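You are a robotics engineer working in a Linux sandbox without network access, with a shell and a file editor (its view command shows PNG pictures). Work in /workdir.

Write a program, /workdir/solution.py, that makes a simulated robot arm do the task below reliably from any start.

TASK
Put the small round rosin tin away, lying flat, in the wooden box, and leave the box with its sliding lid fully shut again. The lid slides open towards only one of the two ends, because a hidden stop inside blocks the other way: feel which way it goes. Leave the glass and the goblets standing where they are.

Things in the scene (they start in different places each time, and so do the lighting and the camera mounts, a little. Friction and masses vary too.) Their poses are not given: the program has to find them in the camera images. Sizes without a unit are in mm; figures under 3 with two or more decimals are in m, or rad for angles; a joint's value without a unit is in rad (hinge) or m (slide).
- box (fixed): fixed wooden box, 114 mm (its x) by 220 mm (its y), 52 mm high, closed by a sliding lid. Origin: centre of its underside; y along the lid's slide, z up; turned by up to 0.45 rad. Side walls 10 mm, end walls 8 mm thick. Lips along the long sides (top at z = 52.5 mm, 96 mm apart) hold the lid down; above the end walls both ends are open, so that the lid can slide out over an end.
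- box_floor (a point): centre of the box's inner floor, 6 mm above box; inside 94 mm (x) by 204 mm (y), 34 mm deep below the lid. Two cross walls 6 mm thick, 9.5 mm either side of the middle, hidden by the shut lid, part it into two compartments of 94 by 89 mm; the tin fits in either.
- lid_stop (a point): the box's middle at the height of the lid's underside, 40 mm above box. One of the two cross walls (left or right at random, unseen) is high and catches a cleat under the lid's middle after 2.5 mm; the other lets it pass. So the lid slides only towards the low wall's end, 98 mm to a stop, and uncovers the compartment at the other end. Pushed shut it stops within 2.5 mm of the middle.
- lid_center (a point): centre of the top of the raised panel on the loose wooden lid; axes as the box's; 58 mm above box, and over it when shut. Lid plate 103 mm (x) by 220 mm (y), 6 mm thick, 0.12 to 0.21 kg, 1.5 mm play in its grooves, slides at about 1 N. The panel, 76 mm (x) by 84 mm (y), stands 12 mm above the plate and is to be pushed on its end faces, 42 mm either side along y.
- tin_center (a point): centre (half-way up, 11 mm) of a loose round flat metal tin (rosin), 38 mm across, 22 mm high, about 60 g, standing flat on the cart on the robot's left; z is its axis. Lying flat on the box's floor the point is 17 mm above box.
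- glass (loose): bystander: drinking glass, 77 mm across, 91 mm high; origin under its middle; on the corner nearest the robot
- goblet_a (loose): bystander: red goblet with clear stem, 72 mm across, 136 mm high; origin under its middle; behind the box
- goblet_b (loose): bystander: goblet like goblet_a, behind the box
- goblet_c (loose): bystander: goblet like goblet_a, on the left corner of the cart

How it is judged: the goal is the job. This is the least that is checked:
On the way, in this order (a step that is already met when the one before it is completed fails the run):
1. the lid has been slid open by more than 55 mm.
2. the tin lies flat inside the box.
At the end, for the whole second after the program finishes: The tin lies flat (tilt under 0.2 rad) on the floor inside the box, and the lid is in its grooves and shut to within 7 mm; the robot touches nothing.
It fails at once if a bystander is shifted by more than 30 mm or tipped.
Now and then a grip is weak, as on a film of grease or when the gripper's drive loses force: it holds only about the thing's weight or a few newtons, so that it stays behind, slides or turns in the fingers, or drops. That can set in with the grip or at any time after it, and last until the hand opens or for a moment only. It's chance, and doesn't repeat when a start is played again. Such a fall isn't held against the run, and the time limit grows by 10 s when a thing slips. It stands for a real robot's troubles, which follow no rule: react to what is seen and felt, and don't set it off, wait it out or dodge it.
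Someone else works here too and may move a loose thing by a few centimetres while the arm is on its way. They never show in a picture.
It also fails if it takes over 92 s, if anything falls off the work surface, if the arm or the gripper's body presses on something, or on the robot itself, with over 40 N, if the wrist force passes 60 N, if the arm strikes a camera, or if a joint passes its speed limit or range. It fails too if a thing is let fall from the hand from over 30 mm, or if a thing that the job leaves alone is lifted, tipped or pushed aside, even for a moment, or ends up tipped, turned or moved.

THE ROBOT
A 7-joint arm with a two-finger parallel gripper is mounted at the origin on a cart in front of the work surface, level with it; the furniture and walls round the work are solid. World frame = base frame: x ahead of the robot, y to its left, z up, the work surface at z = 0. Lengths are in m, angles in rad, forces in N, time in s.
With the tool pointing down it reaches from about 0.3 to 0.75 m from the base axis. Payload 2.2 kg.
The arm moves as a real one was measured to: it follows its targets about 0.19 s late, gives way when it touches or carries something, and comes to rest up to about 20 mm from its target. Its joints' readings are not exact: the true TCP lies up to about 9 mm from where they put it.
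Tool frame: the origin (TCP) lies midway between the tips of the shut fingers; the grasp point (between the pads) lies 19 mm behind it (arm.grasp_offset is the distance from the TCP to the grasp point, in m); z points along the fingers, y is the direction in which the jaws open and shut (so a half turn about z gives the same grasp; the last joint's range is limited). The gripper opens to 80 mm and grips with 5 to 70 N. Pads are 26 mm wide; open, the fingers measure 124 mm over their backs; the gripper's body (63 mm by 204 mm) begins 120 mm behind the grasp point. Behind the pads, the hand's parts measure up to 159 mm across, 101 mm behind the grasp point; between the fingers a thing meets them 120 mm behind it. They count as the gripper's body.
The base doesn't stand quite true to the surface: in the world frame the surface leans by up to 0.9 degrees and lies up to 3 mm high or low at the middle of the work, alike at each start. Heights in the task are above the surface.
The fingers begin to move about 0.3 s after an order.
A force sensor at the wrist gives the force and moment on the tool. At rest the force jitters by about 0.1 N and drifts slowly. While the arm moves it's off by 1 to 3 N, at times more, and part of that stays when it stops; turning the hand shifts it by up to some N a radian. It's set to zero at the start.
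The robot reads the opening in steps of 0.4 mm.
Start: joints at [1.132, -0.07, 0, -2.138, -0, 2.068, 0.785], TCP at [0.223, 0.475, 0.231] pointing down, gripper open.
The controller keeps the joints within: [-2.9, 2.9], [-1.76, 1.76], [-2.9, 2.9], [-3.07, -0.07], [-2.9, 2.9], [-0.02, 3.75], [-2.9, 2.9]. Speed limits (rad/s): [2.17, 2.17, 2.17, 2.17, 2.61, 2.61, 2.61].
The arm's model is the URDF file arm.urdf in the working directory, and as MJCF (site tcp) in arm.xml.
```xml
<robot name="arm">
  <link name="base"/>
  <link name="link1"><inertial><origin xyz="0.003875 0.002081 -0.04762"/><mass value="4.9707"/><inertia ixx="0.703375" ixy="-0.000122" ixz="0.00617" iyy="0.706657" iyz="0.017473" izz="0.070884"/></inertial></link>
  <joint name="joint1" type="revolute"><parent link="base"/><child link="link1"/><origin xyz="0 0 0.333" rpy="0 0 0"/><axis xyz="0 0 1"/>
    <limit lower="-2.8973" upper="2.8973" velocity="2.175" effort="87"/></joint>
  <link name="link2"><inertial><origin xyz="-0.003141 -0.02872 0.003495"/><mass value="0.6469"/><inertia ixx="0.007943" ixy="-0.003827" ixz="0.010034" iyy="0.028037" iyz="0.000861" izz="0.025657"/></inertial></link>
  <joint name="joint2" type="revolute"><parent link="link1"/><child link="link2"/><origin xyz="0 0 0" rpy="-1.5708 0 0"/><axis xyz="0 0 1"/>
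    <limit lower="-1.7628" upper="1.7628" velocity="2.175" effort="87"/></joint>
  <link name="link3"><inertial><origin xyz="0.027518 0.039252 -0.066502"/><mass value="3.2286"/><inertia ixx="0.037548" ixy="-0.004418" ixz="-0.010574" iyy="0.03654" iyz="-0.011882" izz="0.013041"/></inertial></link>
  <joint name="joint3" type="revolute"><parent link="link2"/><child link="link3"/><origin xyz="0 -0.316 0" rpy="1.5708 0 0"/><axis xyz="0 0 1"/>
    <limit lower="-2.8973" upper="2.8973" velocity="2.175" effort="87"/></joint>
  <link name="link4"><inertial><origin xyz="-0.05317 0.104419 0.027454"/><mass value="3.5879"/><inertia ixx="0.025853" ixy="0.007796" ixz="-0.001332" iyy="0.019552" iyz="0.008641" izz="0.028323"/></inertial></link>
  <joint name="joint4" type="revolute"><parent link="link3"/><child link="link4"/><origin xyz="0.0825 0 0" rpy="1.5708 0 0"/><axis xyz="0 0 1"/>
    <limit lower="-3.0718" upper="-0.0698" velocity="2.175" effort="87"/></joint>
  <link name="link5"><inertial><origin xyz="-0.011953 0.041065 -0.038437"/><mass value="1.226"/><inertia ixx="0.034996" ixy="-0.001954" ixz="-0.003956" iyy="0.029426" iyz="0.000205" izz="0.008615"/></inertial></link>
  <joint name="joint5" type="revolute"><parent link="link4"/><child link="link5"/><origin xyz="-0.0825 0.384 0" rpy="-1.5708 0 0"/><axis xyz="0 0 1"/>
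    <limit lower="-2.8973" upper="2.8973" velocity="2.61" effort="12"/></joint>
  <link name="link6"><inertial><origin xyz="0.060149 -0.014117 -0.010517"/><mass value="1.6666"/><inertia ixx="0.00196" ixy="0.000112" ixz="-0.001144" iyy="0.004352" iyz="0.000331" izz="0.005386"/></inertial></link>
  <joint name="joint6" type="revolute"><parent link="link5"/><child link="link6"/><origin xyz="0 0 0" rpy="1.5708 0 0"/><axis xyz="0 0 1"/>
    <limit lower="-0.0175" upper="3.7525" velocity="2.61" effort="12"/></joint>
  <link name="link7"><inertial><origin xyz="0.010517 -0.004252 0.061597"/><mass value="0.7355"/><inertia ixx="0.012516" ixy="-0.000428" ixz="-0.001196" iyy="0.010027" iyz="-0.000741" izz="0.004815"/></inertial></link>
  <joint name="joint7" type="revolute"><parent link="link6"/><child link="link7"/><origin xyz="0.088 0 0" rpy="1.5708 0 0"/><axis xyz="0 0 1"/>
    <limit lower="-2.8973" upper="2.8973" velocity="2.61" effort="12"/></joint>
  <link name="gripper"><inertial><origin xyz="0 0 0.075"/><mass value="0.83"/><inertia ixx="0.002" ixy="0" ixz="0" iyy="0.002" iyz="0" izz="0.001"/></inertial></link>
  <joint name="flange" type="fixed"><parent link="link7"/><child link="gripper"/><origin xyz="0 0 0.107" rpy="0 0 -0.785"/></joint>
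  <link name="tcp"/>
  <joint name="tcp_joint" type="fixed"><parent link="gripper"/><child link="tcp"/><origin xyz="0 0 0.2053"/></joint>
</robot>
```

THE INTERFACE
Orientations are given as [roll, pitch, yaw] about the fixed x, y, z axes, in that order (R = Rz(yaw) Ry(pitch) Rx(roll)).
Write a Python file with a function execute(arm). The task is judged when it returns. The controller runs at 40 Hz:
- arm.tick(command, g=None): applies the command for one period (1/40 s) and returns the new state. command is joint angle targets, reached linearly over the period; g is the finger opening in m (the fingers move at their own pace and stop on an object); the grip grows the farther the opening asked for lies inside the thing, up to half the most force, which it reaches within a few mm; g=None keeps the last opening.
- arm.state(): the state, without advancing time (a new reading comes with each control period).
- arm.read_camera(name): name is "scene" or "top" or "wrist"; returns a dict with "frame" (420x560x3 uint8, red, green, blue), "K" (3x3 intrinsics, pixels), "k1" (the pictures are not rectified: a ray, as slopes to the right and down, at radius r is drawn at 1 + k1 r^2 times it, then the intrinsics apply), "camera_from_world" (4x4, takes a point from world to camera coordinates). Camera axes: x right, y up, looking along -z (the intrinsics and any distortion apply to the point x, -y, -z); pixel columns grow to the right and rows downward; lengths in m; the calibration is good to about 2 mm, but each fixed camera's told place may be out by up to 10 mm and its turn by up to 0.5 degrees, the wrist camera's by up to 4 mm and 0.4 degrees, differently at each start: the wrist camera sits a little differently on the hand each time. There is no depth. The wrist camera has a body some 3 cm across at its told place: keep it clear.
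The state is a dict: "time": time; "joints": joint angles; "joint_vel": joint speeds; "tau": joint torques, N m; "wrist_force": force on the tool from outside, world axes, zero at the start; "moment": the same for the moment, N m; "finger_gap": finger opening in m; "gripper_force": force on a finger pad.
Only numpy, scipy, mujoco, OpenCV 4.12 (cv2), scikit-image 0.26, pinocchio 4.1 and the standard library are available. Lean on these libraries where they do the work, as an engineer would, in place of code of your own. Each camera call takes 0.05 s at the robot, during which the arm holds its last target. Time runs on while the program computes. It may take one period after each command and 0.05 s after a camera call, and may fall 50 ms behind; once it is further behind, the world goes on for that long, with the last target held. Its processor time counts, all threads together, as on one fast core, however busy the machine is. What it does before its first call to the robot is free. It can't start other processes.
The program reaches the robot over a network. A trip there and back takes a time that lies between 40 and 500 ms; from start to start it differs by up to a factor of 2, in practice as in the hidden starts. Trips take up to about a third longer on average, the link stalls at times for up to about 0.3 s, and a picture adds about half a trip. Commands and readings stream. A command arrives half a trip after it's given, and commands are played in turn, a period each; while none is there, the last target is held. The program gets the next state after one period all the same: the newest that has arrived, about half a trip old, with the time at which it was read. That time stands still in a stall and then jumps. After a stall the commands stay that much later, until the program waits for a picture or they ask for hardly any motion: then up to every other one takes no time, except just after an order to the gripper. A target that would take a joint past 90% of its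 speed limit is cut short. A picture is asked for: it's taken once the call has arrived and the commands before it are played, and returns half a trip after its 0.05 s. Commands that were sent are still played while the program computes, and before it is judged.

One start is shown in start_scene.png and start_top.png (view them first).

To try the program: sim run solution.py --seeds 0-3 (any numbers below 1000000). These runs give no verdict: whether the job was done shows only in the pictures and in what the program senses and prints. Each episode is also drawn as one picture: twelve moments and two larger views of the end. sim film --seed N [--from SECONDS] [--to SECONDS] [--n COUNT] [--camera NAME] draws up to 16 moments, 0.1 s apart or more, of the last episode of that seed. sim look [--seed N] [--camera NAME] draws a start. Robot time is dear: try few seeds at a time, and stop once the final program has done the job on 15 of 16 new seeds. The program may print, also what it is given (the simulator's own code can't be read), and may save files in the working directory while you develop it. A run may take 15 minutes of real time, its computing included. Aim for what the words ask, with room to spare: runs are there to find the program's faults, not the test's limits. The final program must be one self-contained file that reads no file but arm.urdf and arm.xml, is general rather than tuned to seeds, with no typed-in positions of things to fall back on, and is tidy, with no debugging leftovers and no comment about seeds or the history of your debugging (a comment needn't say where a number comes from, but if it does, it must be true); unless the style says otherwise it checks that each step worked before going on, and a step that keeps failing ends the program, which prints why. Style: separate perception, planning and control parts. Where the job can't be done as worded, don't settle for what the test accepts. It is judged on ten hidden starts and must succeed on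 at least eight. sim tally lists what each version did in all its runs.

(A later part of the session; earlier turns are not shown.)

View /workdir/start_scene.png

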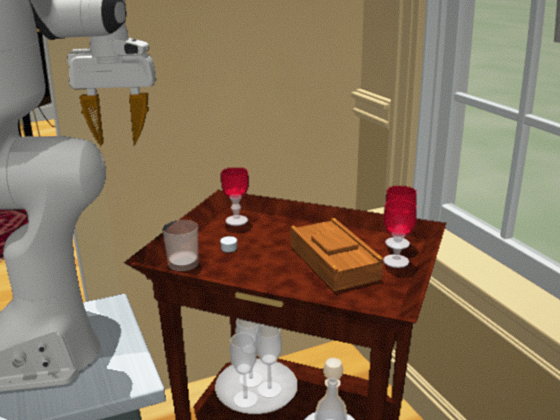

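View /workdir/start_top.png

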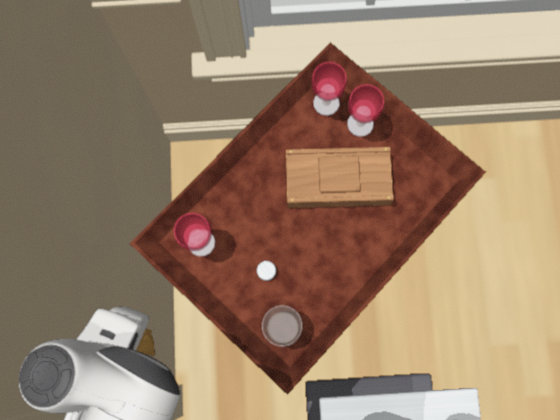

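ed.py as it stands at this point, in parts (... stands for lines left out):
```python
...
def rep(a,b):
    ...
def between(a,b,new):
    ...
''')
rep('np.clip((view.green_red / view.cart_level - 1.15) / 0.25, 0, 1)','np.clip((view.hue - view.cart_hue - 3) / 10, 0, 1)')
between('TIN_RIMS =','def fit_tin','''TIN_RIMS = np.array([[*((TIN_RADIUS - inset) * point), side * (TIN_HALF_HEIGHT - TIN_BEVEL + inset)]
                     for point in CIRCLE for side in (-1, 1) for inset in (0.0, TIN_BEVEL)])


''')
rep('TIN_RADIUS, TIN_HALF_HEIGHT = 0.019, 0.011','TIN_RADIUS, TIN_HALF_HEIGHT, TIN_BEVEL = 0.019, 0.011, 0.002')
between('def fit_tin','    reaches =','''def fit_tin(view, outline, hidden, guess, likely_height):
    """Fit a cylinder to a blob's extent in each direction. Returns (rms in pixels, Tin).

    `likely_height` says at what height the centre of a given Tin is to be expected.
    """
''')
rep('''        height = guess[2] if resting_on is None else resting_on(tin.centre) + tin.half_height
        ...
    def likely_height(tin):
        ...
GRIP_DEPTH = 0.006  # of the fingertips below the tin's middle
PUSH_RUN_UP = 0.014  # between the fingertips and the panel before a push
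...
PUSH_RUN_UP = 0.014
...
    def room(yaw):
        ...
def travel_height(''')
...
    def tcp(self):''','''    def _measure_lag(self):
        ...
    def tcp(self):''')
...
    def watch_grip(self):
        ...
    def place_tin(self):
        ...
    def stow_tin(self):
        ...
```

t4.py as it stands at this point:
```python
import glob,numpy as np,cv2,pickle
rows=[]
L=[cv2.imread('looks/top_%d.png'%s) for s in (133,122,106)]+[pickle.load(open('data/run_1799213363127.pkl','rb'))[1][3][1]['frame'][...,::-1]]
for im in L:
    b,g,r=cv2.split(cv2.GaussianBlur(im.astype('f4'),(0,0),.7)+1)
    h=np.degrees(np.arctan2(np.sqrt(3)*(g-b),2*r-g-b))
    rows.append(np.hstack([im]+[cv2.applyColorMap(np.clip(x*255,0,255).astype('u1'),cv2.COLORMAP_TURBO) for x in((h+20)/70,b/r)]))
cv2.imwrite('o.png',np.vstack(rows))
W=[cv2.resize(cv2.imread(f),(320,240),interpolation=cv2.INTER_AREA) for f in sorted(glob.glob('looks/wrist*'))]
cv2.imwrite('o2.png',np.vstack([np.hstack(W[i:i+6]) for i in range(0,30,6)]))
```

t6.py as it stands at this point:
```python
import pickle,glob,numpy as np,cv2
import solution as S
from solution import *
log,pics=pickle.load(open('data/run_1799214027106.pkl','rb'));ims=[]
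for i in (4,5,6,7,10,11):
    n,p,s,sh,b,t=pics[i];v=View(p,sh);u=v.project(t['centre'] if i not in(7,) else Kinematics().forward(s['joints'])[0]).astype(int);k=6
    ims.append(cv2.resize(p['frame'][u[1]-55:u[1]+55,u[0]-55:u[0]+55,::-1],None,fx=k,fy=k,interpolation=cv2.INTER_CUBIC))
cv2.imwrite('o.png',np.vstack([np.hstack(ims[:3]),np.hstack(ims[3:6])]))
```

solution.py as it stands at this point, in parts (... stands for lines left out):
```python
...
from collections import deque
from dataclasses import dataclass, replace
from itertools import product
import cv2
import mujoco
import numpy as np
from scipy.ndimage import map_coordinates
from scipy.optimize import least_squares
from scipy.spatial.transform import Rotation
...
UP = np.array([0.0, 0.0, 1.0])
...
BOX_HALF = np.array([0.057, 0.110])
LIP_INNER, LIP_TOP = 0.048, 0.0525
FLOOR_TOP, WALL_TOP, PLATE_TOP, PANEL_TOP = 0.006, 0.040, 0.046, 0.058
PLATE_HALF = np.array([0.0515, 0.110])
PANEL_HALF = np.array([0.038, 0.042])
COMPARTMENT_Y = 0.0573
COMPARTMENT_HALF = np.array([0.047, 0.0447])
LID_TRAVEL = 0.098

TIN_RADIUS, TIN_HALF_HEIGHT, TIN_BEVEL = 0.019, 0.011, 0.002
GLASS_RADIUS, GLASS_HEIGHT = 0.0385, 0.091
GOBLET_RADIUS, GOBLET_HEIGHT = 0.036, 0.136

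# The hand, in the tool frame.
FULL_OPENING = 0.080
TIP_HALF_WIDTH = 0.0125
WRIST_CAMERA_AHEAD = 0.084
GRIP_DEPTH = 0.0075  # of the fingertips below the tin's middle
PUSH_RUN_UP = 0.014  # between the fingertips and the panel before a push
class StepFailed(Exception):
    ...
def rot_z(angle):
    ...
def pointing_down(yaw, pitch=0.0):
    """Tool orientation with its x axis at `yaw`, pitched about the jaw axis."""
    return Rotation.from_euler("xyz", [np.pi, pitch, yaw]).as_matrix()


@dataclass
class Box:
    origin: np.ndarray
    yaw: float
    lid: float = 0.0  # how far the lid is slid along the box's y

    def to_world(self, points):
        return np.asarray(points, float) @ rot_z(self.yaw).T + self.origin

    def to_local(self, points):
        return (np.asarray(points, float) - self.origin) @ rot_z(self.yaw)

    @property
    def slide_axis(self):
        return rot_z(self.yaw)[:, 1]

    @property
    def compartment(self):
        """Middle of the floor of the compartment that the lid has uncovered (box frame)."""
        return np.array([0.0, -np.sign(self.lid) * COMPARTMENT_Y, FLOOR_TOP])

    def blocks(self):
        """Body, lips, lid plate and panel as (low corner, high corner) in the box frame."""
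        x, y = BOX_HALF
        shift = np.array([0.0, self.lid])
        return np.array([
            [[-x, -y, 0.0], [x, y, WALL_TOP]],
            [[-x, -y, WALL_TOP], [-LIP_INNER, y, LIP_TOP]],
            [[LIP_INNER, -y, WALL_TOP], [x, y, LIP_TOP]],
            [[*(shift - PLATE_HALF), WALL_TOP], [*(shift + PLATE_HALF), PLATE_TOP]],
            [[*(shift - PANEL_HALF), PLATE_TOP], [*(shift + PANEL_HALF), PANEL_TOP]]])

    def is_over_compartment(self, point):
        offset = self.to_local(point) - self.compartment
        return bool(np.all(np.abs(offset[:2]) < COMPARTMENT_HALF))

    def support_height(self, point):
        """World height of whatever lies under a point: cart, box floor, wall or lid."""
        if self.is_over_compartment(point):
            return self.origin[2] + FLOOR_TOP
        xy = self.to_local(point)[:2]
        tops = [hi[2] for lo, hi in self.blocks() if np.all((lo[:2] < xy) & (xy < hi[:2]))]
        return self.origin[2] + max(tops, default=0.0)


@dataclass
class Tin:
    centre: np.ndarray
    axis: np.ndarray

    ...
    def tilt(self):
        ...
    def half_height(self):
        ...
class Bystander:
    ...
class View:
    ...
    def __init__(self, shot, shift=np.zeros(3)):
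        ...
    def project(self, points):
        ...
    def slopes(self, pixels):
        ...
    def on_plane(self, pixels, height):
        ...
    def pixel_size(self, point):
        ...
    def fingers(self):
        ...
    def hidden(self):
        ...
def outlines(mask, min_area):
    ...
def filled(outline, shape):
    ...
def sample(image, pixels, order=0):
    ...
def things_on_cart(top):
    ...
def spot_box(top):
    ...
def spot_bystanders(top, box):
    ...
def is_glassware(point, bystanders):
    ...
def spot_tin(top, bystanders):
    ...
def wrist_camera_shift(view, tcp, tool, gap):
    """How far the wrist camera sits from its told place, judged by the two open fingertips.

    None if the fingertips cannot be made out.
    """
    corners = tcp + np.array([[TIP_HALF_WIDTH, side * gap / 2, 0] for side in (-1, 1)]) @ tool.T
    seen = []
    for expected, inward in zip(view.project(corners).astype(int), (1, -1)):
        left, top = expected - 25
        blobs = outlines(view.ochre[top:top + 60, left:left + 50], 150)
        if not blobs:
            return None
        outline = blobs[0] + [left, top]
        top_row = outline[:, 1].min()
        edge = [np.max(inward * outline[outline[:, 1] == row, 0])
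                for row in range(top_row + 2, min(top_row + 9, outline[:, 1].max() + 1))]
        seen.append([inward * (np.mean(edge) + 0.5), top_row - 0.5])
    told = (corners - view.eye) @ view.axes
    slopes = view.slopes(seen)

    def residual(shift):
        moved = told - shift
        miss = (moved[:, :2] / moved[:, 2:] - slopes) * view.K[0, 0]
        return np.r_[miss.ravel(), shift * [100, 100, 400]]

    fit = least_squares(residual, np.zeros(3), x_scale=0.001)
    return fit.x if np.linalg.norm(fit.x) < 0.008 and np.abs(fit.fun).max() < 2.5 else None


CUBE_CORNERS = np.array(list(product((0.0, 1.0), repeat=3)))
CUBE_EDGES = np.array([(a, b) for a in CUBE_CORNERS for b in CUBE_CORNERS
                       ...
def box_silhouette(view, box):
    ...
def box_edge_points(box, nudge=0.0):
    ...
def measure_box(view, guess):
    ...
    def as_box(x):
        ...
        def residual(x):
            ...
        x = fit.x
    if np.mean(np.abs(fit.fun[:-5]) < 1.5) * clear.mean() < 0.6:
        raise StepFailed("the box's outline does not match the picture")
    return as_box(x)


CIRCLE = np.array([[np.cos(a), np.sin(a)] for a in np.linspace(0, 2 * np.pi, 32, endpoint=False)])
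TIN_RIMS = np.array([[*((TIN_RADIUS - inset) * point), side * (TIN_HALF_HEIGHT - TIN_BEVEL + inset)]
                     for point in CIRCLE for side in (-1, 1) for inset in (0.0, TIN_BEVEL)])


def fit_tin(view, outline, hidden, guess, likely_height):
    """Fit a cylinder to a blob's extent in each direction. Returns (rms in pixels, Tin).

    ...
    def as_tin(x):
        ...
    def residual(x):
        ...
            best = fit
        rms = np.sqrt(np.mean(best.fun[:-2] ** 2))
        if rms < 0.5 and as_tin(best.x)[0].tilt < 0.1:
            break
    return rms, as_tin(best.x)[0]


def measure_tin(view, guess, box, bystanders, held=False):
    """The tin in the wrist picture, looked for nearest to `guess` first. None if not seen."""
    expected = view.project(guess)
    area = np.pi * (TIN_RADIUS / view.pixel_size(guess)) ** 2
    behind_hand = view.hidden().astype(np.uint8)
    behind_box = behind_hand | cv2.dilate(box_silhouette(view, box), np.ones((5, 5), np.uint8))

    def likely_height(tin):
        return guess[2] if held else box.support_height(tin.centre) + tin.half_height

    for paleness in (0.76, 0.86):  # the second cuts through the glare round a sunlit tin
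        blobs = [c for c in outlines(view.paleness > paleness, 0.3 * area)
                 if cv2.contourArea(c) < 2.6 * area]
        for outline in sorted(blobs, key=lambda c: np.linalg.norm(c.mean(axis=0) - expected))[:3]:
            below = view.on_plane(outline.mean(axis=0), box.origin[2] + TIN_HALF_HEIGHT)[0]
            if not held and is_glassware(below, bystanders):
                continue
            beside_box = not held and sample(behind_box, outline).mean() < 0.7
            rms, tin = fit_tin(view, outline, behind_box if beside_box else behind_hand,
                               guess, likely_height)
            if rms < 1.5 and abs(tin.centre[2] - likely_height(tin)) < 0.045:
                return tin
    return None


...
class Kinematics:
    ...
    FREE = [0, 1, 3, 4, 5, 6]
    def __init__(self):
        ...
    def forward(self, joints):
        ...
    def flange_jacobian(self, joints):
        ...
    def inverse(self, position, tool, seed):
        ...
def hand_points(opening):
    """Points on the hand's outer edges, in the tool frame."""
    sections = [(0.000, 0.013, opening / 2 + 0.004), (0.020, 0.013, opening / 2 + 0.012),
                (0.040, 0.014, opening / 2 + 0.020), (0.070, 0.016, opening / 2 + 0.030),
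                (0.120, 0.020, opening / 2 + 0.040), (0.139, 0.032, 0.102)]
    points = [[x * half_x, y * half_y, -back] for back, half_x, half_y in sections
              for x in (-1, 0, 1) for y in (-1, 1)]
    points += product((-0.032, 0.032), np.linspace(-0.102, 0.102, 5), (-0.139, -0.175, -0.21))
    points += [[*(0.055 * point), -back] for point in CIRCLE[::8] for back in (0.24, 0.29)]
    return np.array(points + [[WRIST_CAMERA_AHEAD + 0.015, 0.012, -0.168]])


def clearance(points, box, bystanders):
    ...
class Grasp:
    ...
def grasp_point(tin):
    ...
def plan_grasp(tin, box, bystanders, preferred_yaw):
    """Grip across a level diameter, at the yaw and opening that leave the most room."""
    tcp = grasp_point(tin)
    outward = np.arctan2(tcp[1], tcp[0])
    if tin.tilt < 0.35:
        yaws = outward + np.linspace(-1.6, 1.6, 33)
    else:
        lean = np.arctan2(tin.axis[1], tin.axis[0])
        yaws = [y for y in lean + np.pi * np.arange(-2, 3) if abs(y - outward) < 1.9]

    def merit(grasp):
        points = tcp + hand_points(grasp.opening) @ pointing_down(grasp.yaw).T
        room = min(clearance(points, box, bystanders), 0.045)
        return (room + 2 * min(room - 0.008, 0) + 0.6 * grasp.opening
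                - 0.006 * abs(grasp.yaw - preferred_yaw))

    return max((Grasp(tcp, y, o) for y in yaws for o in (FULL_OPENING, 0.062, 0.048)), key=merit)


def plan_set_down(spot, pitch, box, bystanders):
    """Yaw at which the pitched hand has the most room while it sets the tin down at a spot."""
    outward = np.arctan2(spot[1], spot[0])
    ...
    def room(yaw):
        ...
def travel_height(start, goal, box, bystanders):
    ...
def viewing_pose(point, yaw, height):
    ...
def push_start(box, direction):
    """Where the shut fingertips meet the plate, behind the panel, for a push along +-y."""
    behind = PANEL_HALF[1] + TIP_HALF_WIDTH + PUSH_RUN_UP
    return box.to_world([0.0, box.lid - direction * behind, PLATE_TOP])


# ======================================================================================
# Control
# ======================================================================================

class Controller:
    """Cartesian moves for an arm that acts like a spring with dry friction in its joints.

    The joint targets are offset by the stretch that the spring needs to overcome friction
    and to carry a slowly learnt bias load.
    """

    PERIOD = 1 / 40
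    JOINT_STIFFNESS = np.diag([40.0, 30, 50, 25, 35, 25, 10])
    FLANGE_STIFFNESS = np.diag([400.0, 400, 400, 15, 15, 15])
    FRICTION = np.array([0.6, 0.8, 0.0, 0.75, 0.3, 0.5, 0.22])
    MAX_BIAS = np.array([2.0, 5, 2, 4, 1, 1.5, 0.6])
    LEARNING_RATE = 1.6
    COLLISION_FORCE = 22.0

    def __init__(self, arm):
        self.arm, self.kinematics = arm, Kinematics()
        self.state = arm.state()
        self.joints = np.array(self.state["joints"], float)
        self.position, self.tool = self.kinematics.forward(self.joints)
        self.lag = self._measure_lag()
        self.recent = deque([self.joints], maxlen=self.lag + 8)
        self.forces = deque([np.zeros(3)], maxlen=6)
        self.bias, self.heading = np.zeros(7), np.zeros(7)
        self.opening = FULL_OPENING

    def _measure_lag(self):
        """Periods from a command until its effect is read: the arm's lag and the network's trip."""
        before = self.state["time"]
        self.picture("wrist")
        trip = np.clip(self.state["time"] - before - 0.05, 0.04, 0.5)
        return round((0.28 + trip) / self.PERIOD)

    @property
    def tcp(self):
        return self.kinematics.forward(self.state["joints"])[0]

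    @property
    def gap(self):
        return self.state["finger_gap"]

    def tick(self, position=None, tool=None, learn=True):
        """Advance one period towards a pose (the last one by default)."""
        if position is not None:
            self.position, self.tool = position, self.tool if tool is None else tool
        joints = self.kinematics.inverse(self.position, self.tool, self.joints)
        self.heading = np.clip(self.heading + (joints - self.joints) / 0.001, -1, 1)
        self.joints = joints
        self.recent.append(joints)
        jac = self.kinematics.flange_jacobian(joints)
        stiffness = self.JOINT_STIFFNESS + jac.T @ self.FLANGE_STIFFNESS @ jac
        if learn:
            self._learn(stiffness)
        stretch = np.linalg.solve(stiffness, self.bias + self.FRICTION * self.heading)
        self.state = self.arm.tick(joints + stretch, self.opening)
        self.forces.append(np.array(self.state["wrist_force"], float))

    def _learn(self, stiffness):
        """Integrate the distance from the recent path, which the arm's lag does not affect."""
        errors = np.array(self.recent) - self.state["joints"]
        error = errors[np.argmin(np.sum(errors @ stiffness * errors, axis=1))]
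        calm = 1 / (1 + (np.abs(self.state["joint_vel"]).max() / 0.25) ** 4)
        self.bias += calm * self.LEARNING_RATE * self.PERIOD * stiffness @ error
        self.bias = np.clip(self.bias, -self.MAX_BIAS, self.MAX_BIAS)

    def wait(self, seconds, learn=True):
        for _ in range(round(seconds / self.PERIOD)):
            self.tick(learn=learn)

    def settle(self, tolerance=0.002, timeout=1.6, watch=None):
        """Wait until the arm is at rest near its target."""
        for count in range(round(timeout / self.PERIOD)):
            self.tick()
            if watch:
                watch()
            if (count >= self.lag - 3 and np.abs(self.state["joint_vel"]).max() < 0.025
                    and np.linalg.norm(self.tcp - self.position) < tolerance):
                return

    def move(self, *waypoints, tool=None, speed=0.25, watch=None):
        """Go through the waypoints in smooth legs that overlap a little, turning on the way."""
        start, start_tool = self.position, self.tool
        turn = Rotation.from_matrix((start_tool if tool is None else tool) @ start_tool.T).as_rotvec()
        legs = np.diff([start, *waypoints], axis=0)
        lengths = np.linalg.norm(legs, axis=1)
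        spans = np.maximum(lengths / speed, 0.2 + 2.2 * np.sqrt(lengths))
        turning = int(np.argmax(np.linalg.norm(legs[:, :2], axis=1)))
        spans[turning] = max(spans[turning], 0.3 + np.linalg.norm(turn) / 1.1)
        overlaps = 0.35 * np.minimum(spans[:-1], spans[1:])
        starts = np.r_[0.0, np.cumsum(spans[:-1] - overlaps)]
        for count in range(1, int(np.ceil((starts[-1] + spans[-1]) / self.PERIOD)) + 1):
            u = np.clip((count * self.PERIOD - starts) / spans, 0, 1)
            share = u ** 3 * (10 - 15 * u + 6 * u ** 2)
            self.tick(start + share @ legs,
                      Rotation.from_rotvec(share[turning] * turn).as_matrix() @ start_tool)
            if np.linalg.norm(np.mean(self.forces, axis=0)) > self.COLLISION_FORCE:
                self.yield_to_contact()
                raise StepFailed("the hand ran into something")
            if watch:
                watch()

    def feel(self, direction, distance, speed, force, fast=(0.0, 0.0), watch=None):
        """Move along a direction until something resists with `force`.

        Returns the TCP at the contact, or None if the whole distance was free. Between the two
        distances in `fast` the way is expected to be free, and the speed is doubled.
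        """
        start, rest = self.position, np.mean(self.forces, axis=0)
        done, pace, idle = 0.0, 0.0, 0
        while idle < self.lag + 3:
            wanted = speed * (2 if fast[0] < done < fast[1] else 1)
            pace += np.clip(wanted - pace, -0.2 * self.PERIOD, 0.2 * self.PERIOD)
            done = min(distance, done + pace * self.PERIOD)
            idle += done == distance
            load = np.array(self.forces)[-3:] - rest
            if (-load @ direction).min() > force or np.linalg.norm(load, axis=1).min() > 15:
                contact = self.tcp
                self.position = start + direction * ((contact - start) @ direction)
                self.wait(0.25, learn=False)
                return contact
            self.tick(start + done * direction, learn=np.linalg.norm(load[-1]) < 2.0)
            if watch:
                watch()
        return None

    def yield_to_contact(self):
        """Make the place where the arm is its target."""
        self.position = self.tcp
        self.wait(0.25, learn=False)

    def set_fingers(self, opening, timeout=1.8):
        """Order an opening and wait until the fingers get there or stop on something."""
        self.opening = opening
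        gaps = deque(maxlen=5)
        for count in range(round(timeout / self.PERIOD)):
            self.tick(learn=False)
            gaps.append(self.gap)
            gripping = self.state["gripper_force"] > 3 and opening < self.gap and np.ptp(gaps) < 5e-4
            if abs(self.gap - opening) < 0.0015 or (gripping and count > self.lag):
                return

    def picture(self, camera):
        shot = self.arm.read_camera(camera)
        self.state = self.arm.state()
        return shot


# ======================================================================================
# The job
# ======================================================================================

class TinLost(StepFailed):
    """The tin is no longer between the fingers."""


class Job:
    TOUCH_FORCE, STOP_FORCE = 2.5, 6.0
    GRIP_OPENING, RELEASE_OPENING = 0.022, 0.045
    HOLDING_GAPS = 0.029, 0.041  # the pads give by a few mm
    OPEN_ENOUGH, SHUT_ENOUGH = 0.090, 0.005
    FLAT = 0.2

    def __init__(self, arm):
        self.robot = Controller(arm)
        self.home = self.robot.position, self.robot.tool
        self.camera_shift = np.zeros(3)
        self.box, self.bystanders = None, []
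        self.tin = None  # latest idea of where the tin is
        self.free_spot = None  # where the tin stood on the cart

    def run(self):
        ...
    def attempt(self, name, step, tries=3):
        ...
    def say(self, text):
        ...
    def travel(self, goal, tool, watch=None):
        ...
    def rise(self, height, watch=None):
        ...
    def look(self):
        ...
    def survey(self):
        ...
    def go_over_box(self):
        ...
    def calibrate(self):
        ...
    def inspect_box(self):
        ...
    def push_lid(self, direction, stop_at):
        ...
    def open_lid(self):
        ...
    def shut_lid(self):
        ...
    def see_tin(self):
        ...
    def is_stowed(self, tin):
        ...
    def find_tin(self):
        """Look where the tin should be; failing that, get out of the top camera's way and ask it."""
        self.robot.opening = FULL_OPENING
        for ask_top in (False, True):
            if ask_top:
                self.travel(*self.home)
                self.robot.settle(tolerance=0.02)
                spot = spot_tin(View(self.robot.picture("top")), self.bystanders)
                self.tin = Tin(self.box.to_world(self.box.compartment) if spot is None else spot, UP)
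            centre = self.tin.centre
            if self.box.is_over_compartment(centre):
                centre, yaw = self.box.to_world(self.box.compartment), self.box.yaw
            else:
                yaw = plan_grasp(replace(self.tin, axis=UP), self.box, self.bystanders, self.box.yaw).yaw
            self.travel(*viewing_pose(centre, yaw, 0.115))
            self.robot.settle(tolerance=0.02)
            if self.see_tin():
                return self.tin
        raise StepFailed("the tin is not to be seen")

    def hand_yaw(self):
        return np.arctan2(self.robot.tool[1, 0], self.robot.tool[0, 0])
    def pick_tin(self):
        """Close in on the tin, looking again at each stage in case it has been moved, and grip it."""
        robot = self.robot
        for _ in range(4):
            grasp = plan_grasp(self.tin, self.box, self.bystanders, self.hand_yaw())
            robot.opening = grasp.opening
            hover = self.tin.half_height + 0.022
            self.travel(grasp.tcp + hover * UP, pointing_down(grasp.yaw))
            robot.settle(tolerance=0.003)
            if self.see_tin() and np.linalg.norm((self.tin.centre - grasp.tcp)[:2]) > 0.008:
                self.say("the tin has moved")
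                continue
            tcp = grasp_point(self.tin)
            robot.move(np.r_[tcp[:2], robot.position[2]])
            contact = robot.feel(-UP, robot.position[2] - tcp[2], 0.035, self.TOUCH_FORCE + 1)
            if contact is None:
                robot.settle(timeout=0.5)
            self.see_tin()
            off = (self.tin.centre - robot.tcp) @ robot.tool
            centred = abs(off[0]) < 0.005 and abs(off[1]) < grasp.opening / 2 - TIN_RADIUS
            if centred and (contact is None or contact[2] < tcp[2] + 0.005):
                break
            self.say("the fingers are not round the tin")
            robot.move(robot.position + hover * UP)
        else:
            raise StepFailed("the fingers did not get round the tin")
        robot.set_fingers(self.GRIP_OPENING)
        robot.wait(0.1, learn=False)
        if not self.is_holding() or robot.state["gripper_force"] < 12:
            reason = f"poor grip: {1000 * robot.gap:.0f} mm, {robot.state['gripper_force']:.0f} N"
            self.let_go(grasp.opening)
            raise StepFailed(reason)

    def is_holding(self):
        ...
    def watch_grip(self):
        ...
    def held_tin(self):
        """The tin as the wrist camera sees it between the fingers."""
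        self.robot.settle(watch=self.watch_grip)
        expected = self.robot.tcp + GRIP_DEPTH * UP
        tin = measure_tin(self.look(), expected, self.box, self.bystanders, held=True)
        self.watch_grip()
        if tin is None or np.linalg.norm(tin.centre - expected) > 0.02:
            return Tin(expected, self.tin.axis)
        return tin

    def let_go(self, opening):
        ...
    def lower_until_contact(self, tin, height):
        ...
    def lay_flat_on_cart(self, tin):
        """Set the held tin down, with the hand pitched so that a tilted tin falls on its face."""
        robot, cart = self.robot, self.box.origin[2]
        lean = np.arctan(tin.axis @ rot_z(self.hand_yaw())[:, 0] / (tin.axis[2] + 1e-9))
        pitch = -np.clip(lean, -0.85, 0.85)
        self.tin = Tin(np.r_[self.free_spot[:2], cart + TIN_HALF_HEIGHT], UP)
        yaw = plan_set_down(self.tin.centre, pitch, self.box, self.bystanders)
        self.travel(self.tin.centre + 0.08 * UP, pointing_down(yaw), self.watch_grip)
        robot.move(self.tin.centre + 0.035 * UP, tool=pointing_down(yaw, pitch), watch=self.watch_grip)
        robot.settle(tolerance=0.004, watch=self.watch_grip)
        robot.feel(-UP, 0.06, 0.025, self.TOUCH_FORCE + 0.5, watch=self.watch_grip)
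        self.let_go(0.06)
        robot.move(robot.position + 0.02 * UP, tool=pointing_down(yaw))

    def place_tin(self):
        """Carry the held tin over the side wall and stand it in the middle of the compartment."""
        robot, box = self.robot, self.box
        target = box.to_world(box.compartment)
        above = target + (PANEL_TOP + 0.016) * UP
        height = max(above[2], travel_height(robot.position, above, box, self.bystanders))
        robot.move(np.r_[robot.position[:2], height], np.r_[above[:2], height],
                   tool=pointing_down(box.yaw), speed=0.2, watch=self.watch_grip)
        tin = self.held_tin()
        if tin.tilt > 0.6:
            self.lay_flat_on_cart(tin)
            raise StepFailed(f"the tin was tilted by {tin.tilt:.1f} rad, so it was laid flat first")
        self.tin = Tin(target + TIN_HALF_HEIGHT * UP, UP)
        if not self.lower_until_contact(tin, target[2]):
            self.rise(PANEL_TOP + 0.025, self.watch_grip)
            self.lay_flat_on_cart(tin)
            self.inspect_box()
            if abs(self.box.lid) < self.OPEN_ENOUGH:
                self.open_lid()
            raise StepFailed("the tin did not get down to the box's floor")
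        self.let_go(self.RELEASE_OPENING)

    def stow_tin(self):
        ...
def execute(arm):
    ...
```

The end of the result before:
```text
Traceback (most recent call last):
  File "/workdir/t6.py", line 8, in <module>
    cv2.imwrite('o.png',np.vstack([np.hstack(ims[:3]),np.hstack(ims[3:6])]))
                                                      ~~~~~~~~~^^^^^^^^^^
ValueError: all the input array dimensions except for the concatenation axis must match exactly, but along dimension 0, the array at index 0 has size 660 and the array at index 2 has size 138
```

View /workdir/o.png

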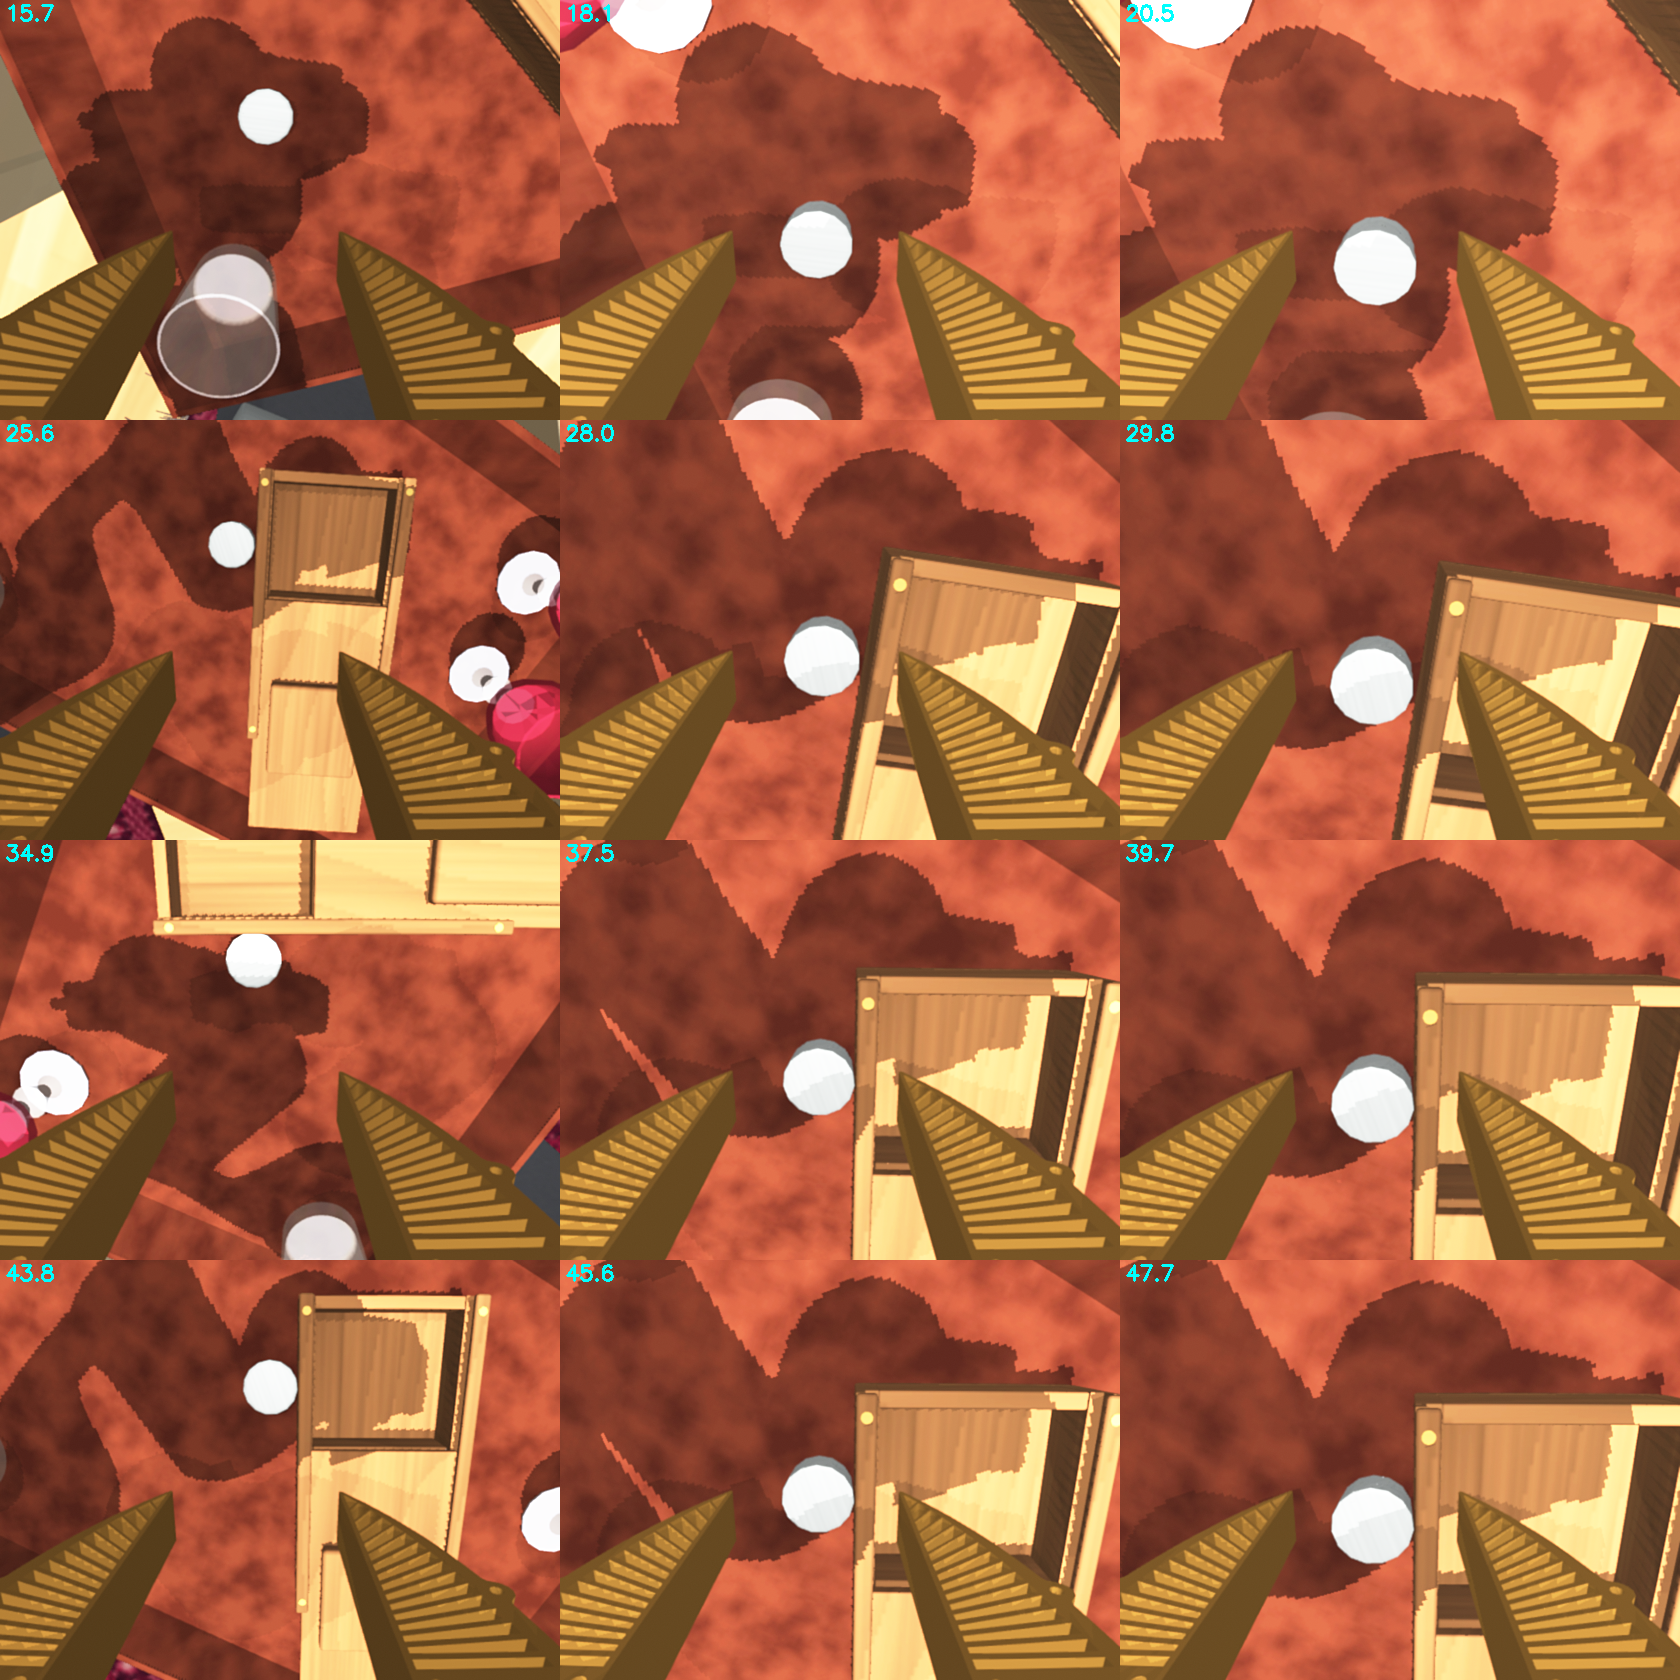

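```bash
cd /workdir; cat > ed2.py <<'E'
exec(open('ed.py').read().split("rep('''")[0])
between('TIN_RIMS =','def measure_tin','''TIN_RIMS = np.array([[*(radius * point), z] for point in CIRCLE for radius, z in TIN_PROFILE])


def fit_tin(view, outline, usable, guess, likely_height):
    """Fit the tin to a blob's extent in the `usable` directions. Returns (rms in pixels, Tin).

    `likely_height` says at what height the centre of a given Tin is to be expected.
    """
    directions = CIRCLE[usable]
    extents = (outline @ directions.T).max(axis=0)

    def as_tin(x):
        turn = cv2.Rodrigues(np.array([x[3], x[4], 0.0]))[0]
        return Tin(x[:3], turn[:, 2]), TIN_RIMS @ turn.T + x[:3]

    def residual(x):
        tin, rims = as_tin(x)
        miss = (view.project(rims) @ directions.T).max(axis=0) - extents
        return np.r_[miss, 150 * (x[2] - likely_height(tin)), 1.5 * np.sin(2 * tin.tilt)]

    centre = view.on_plane(outline.mean(axis=0), guess[2])[0]
    best = None
    for lean in [np.zeros(2), *(1.4 * CIRCLE[::4])]:
        fit = least_squares(residual, np.r_[centre, lean], x_scale=[0.001] * 3 + [0.05] * 2,
                            loss="soft_l1", ftol=1e-3, max_nfev=15)
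        if best is None or fit.cost < best.cost:
            best = fit
        rms = np.sqrt(np.mean(best.fun[:-2] ** 2))
        if rms < 0.6 and as_tin(best.x)[0].tilt < 0.15:
            break
    return rms, as_tin(best.x)[0]


''')
rep('TIN_RADIUS, TIN_HALF_HEIGHT, TIN_BEVEL = 0.019, 0.011, 0.002','''TIN_RADIUS, TIN_HALF_HEIGHT = 0.019, 0.011
TIN_PROFILE = [(0.0176, -0.011), (0.0187, 0.004), (0.0187, 0.011)]  # (radius, z): the cap is wider''')
rep('''    axis: np.ndarray
''','''    axis: np.ndarray  # towards the cap
''')
between('            beside_box = not held','    return None\n\n\n# ====','''            extremes = outline[(outline @ CIRCLE.T).argmax(axis=0)]
            if held:
                choices = [np.abs(CIRCLE[:, 0]) < 0.9]  # the pads cover its sides
            else:
                choices = [sample(mask, extremes) == 0 for mask in (behind_hand, behind_box)]
            fits = []
            for usable in choices:
                if usable.sum() >= 14 and not any(rms < 0.7 for rms, _ in fits):
                    fits.append(fit_tin(view, outline, usable, guess, likely_height))
            rms, tin = min(fits, key=lambda fit: fit[0], default=(np.inf, None))
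            if rms < 1.5 and abs(tin.centre[2] - likely_height(tin)) < 0.045:
                return tin
''')
between('    sections = [','    points += product','''    fingers = [(0.000, 0.013, 0.004), (0.020, 0.013, 0.012), (0.040, 0.014, 0.020),
               (0.070, 0.016, 0.030), (0.120, 0.020, 0.040)]  # behind the tip, half width, thickness
    points = [[x * half_width, y * (gap / 2 + thickness), -back]
              for back, half_width, thickness in fingers for x in (-1, 1) for y in (-1, 1)
              for gap in np.linspace(2 * TIN_RADIUS, opening, 4)]
''')
rep('''"""Points on the hand's outer edges, in the tool frame."""''','''"""Points on the hand's outer edges, in the tool frame, as it closes from `opening` on the tin."""''')
rep('''    def merit(grasp):
        points = tcp + hand_points(grasp.opening) @''','''    hands = {opening: hand_points(opening) for opening in (FULL_OPENING, 0.062, 0.048)}

    def merit(grasp):
        points = tcp + hands[grasp.opening] @''')
rep('for o in (FULL_OPENING, 0.062, 0.048))','for o in hands)')
rep('room + 2 * min(room - 0.008, 0) + 0.6','room + 8 * min(room - 0.005, 0) + 0.6')
rep('np.linalg.norm(turn) / 1.1)','np.linalg.norm(turn) / 1.0)')
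rep('''            if self.see_tin() and np.linalg.norm((self.tin.centre - grasp.tcp)[:2]) > 0.008:
                self.say("the tin has moved")
                continue
''','''            self.see_tin()
            better = plan_grasp(self.tin, self.box, self.bystanders, grasp.yaw)
            if np.linalg.norm((better.tcp - grasp.tcp)[:2]) > 0.008 or abs(better.yaw - grasp.yaw) > 0.3:
                self.say("the tin does not lie as expected")
                continue
''')
rep('''            self.let_go(grasp.opening)
            raise StepFailed(reason)
''','''            self.let_go(grasp.opening)
            raise StepFailed(reason)
        self.axis_in_hand = self.tin.axis @ robot.tool
''')
rep('return Tin(expected, self.tin.axis)','return Tin(expected, self.robot.tool @ self.axis_in_hand)')
rep('''        self.free_spot = None''','''        self.axis_in_hand = None  # the tin's axis in the tool frame when it was gripped
        self.free_spot = None''')
rep('''        lean = np.arctan(tin.axis @ rot_z(self.hand_yaw())[:, 0] / (tin.axis[2] + 1e-9))
''','''        axis = tin.axis if tin.axis[2] > -0.25 else -tin.axis  # cap up, if that is within reach
        lean = np.arctan2(axis @ rot_z(self.hand_yaw())[:, 0], axis[2])
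''')
rep('''        robot.move(np.r_[robot.position[:2], height], np.r_[above[:2], height],
                   tool=pointing_down(box.yaw), speed=0.2, watch=self.watch_grip)
        tin = self.held_tin()
        if tin.tilt > 0.6:''','''        tin = Tin(robot.tcp, robot.tool @ self.axis_in_hand)
        if tin.tilt < self.TOO_TILTED:
            robot.move(np.r_[robot.position[:2], height], np.r_[above[:2], height],
                       tool=pointing_down(box.yaw), speed=0.14, watch=self.watch_grip)
            tin = self.held_tin()
        if tin.tilt >= self.TOO_TILTED:''')
rep('    FLAT = 0.2\n','    FLAT, TOO_TILTED = 0.2, 0.6\n')
open('solution.py','w').write(s)
E
python3 ed2.py; cat > t7.py <<'E'
import pickle,glob,numpy as np,cv2,time
import solution as S
from solution import *
np.set_printoptions(precision=2,suppress=True,linewidth=200)
V=[];k=Kinematics()
for f,idx,held in (('data/run_1799213363127.pkl',(3,4,5,6,7),(6,)),('data/run_1799214027106.pkl',(4,5,6,7,8,9,10,11,12),(7,11)),('data/run_1799214093637.pkl',(3,4,5,6,7,8,9,10),())):
    log,pics=pickle.load(open(f,'rb'))
    for i in idx:
        n,p,s,sh,b,t=pics[i]
        V.append((View(p,sh),Box(**b),Tin(**t).centre if i not in held else k.forward(s['joints'])[0]+.006*UP,i in held,s['time']))
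of=S.fit_tin;last=[]
def ft(*a):
    r=of(*a);last.append(r[0]);return r
S.fit_tin=ft
for prof in ([(.0176,-.011),(.0187,.004),(.0187,.011)],[(.017,-.011),(.0187,.004),(.0187,.011)],[(.0176,-.0105),(.0185,.004),(.0185,.0105)],[(.0172,-.0102),(.0187,.004),(.0187,.0105)]):
    S.TIN_RIMS=np.array([[*(r*c),z] for c in CIRCLE for r,z in prof]);print(prof)
    for v,b,g,h,tt in V:
        last.clear();t0=time.time();t=measure_tin(v,g,b,[],h)
        print('  %.1f'%tt,t and '%.2f z%.0f %s'%(t.tilt,b.to_local(t.centre)[2]*1e3,t.axis if t.tilt>.5 else ''),np.array(last),'%.2fs'%(time.time()-t0),end=';')
    print()
v,b,g,h,tt=V[-1];t=measure_tin(v,g,b,[]);t0=time.time();print(plan_grasp(t,b,[],1.2),b.yaw,time.time()-t0)
E
python3 t7.py
```

```text
[(0.0176, -0.011), (0.0187, 0.004), (0.0187, 0.011)]
  22.0 0.06 z14  [0.23] 0.03s;  24.5 0.03 z10  [0.38] 0.02s;  26.5 0.02 z9  [0.41] 0.01s;  29.9 0.05 z84  [0.27] 0.01s;  35.4 0.03 z19  [0.19] 0.01s;  32.5 1.54 z12 [ 0.21 -0.98  0.03] [0.46] 0.15s;  35.6 1.51 z15 [ 0.2  -0.98  0.06] [0.35] 0.17s;  38.2 1.50 z15 [ 0.2  -0.98  0.07] [0.42] 0.18s;  42.6 1.52 z83 [-0.95  0.31  0.05] [0.15] 0.11s;  53.2 0.06 z8  [0.28] 0.02s;  55.5 0.04 z8  [0.49] 0.01s;  57.8 0.05 z8  [0.54] 0.01s;  61.6 0.03 z90  [0.39] 0.01s;  67.3 0.06 z15  [0.28] 0.01s;  15.7 0.02 z13  [0.16] 0.02s;  18.1 0.03 z10  [0.24] 0.01s;  20.5 0.01 z9  [0.33] 0.02s;  25.6 0.22 z17  [0.29] 0.17s;  28.0 0.02 z11  [0.3] 0.02s;  29.8 0.03 z11  [0.31] 0.01s;  34.9 0.09 z14  [0.49] 0.02s;  37.5 0.04 z12  [0.29] 0.01s;
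[(0.017, -0.011), (0.0187, 0.004), (0.0187, 0.011)]
  22.0 0.16 z14  [0.2] 0.18s;  24.5 0.08 z10  [0.47] 0.01s;  26.5 0.03 z11  [0.48] 0.02s;  29.9 0.03 z85  [0.31] 0.01s;  35.4 0.07 z19  [0.2] 0.01s;  32.5 1.51 z15 [ 0.2  -0.98 -0.06] [0.57] 0.16s;  35.6 1.51 z16 [ 0.2  -0.98  0.07] [0.55] 0.20s;  38.2 1.50 z16 [ 0.21 -0.98  0.07] [0.64] 0.17s;  42.6 1.52 z85 [-0.95  0.31  0.05] [0.23] 0.09s;  53.2 0.06 z8  [0.3] 0.03s;  55.5 0.10 z9  [0.6] 0.02s;  57.8 0.09 z9  [0.67] 0.17s;  61.6 0.03 z91  [0.49] 0.01s;  67.3 0.06 z16  [0.3] 0.01s;  15.7 0.02 z13  [0.16] 0.03s;  18.1 0.04 z10  [0.26] 0.01s;  20.5 0.07 z9  [0.38] 0.02s;  25.6 0.22 z17  [0.28] 0.17s;  28.0 0.04 z12  [0.36] 0.02s;  29.8 0.05 z12  [0.36] 0.02s;  34.9 0.12 z14  [0.48] 0.02s;  37.5 0.04 z12  [0.34] 0.02s;
[(0.0176, -0.0105), (0.0185, 0.004), (0.0185, 0.0105)]
  22.0 0.17 z17  [0.21] 0.13s;  24.5 0.04 z12  [0.35] 0.01s;  26.5 0.03 z11  [0.35] 0.01s;  29.9 0.05 z85  [0.21] 0.01s;  35.4 0.02 z22  [0.19] 0.01s;  32.5 1.51 z17 [ 0.21 -0.98  0.06] [0.35] 0.09s;  35.6 1.53 z18 [ 0.2  -0.98  0.04] [0.24] 0.13s;  38.2 1.52 z18 [ 0.2  -0.98  0.05] [0.31] 0.10s;  42.6 1.54 z86 [-0.95  0.31  0.03] [0.2] 0.06s;  53.2 0.06 z11  [0.28] 0.01s;  55.5 0.08 z10  [0.44] 0.01s;  57.8 0.09 z10  [0.47] 0.01s;  61.6 0.01 z91  [0.37] 0.01s;  67.3 0.06 z19  [0.28] 0.01s;  15.7 0.03 z16  [0.16] 0.01s;  18.1 0.02 z12  [0.23] 0.01s;  20.5 0.03 z10  [0.29] 0.01s;  25.6 0.14 z27  [0.49] 0.01s;  28.0 0.02 z14  [0.29] 0.01s;  29.8 0.03 z13  [0.28] 0.01s;  34.9 0.10 z17  [0.48] 0.01s;  37.5 0.04 z14  [0.27] 0.01s;
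[(0.0172, -0.0102), (0.0187, 0.004), (0.0187, 0.0105)]
  22.0 0.07 z15  [0.24] 0.01s;  24.5 0.06 z12  [0.43] 0.01s;  26.5 0.07 z11  [0.46] 0.01s;  29.9 0.04 z86  [0.26] 0.01s;  35.4 0.06 z19  [0.19] 0.01s;  32.5 1.50 z19 [ 0.21 -0.97  0.07] [0.46] 0.09s;  35.6 1.54 z19 [ 0.2  -0.98  0.03] [0.42] 0.09s;  38.2 1.54 z18 [ 0.2  -0.98  0.03] [0.51] 0.11s;  42.6 1.55 z88 [-0.95  0.31  0.02] [0.24] 0.06s;  53.2 0.09 z9  [0.29] 0.01s;  55.5 0.10 z10  [0.57] 0.01s;  57.8 0.03 z14  [0.64] 0.13s;  61.6 0.02 z92  [0.42] 0.01s;  67.3 0.09 z16  [0.29] 0.01s;  15.7 0.02 z13  [0.16] 0.02s;  18.1 0.06 z11  [0.23] 0.01s;  20.5 0.08 z10  [0.34] 0.01s;  25.6 0.23 z17  [0.28] 0.11s;  28.0 0.07 z12  [0.3] 0.01s;  29.8 0.06 z13  [0.34] 0.01s;  34.9 0.12 z15  [0.49] 0.02s;  37.5 0.05 z13  [0.31] 0.01s;
Grasp(tcp=array([0.55, 0.2 , 0.01]), yaw=np.float64(-0.35007210439935743), opening=0.08) -0.3259535434018624 0.010910749435424805
```

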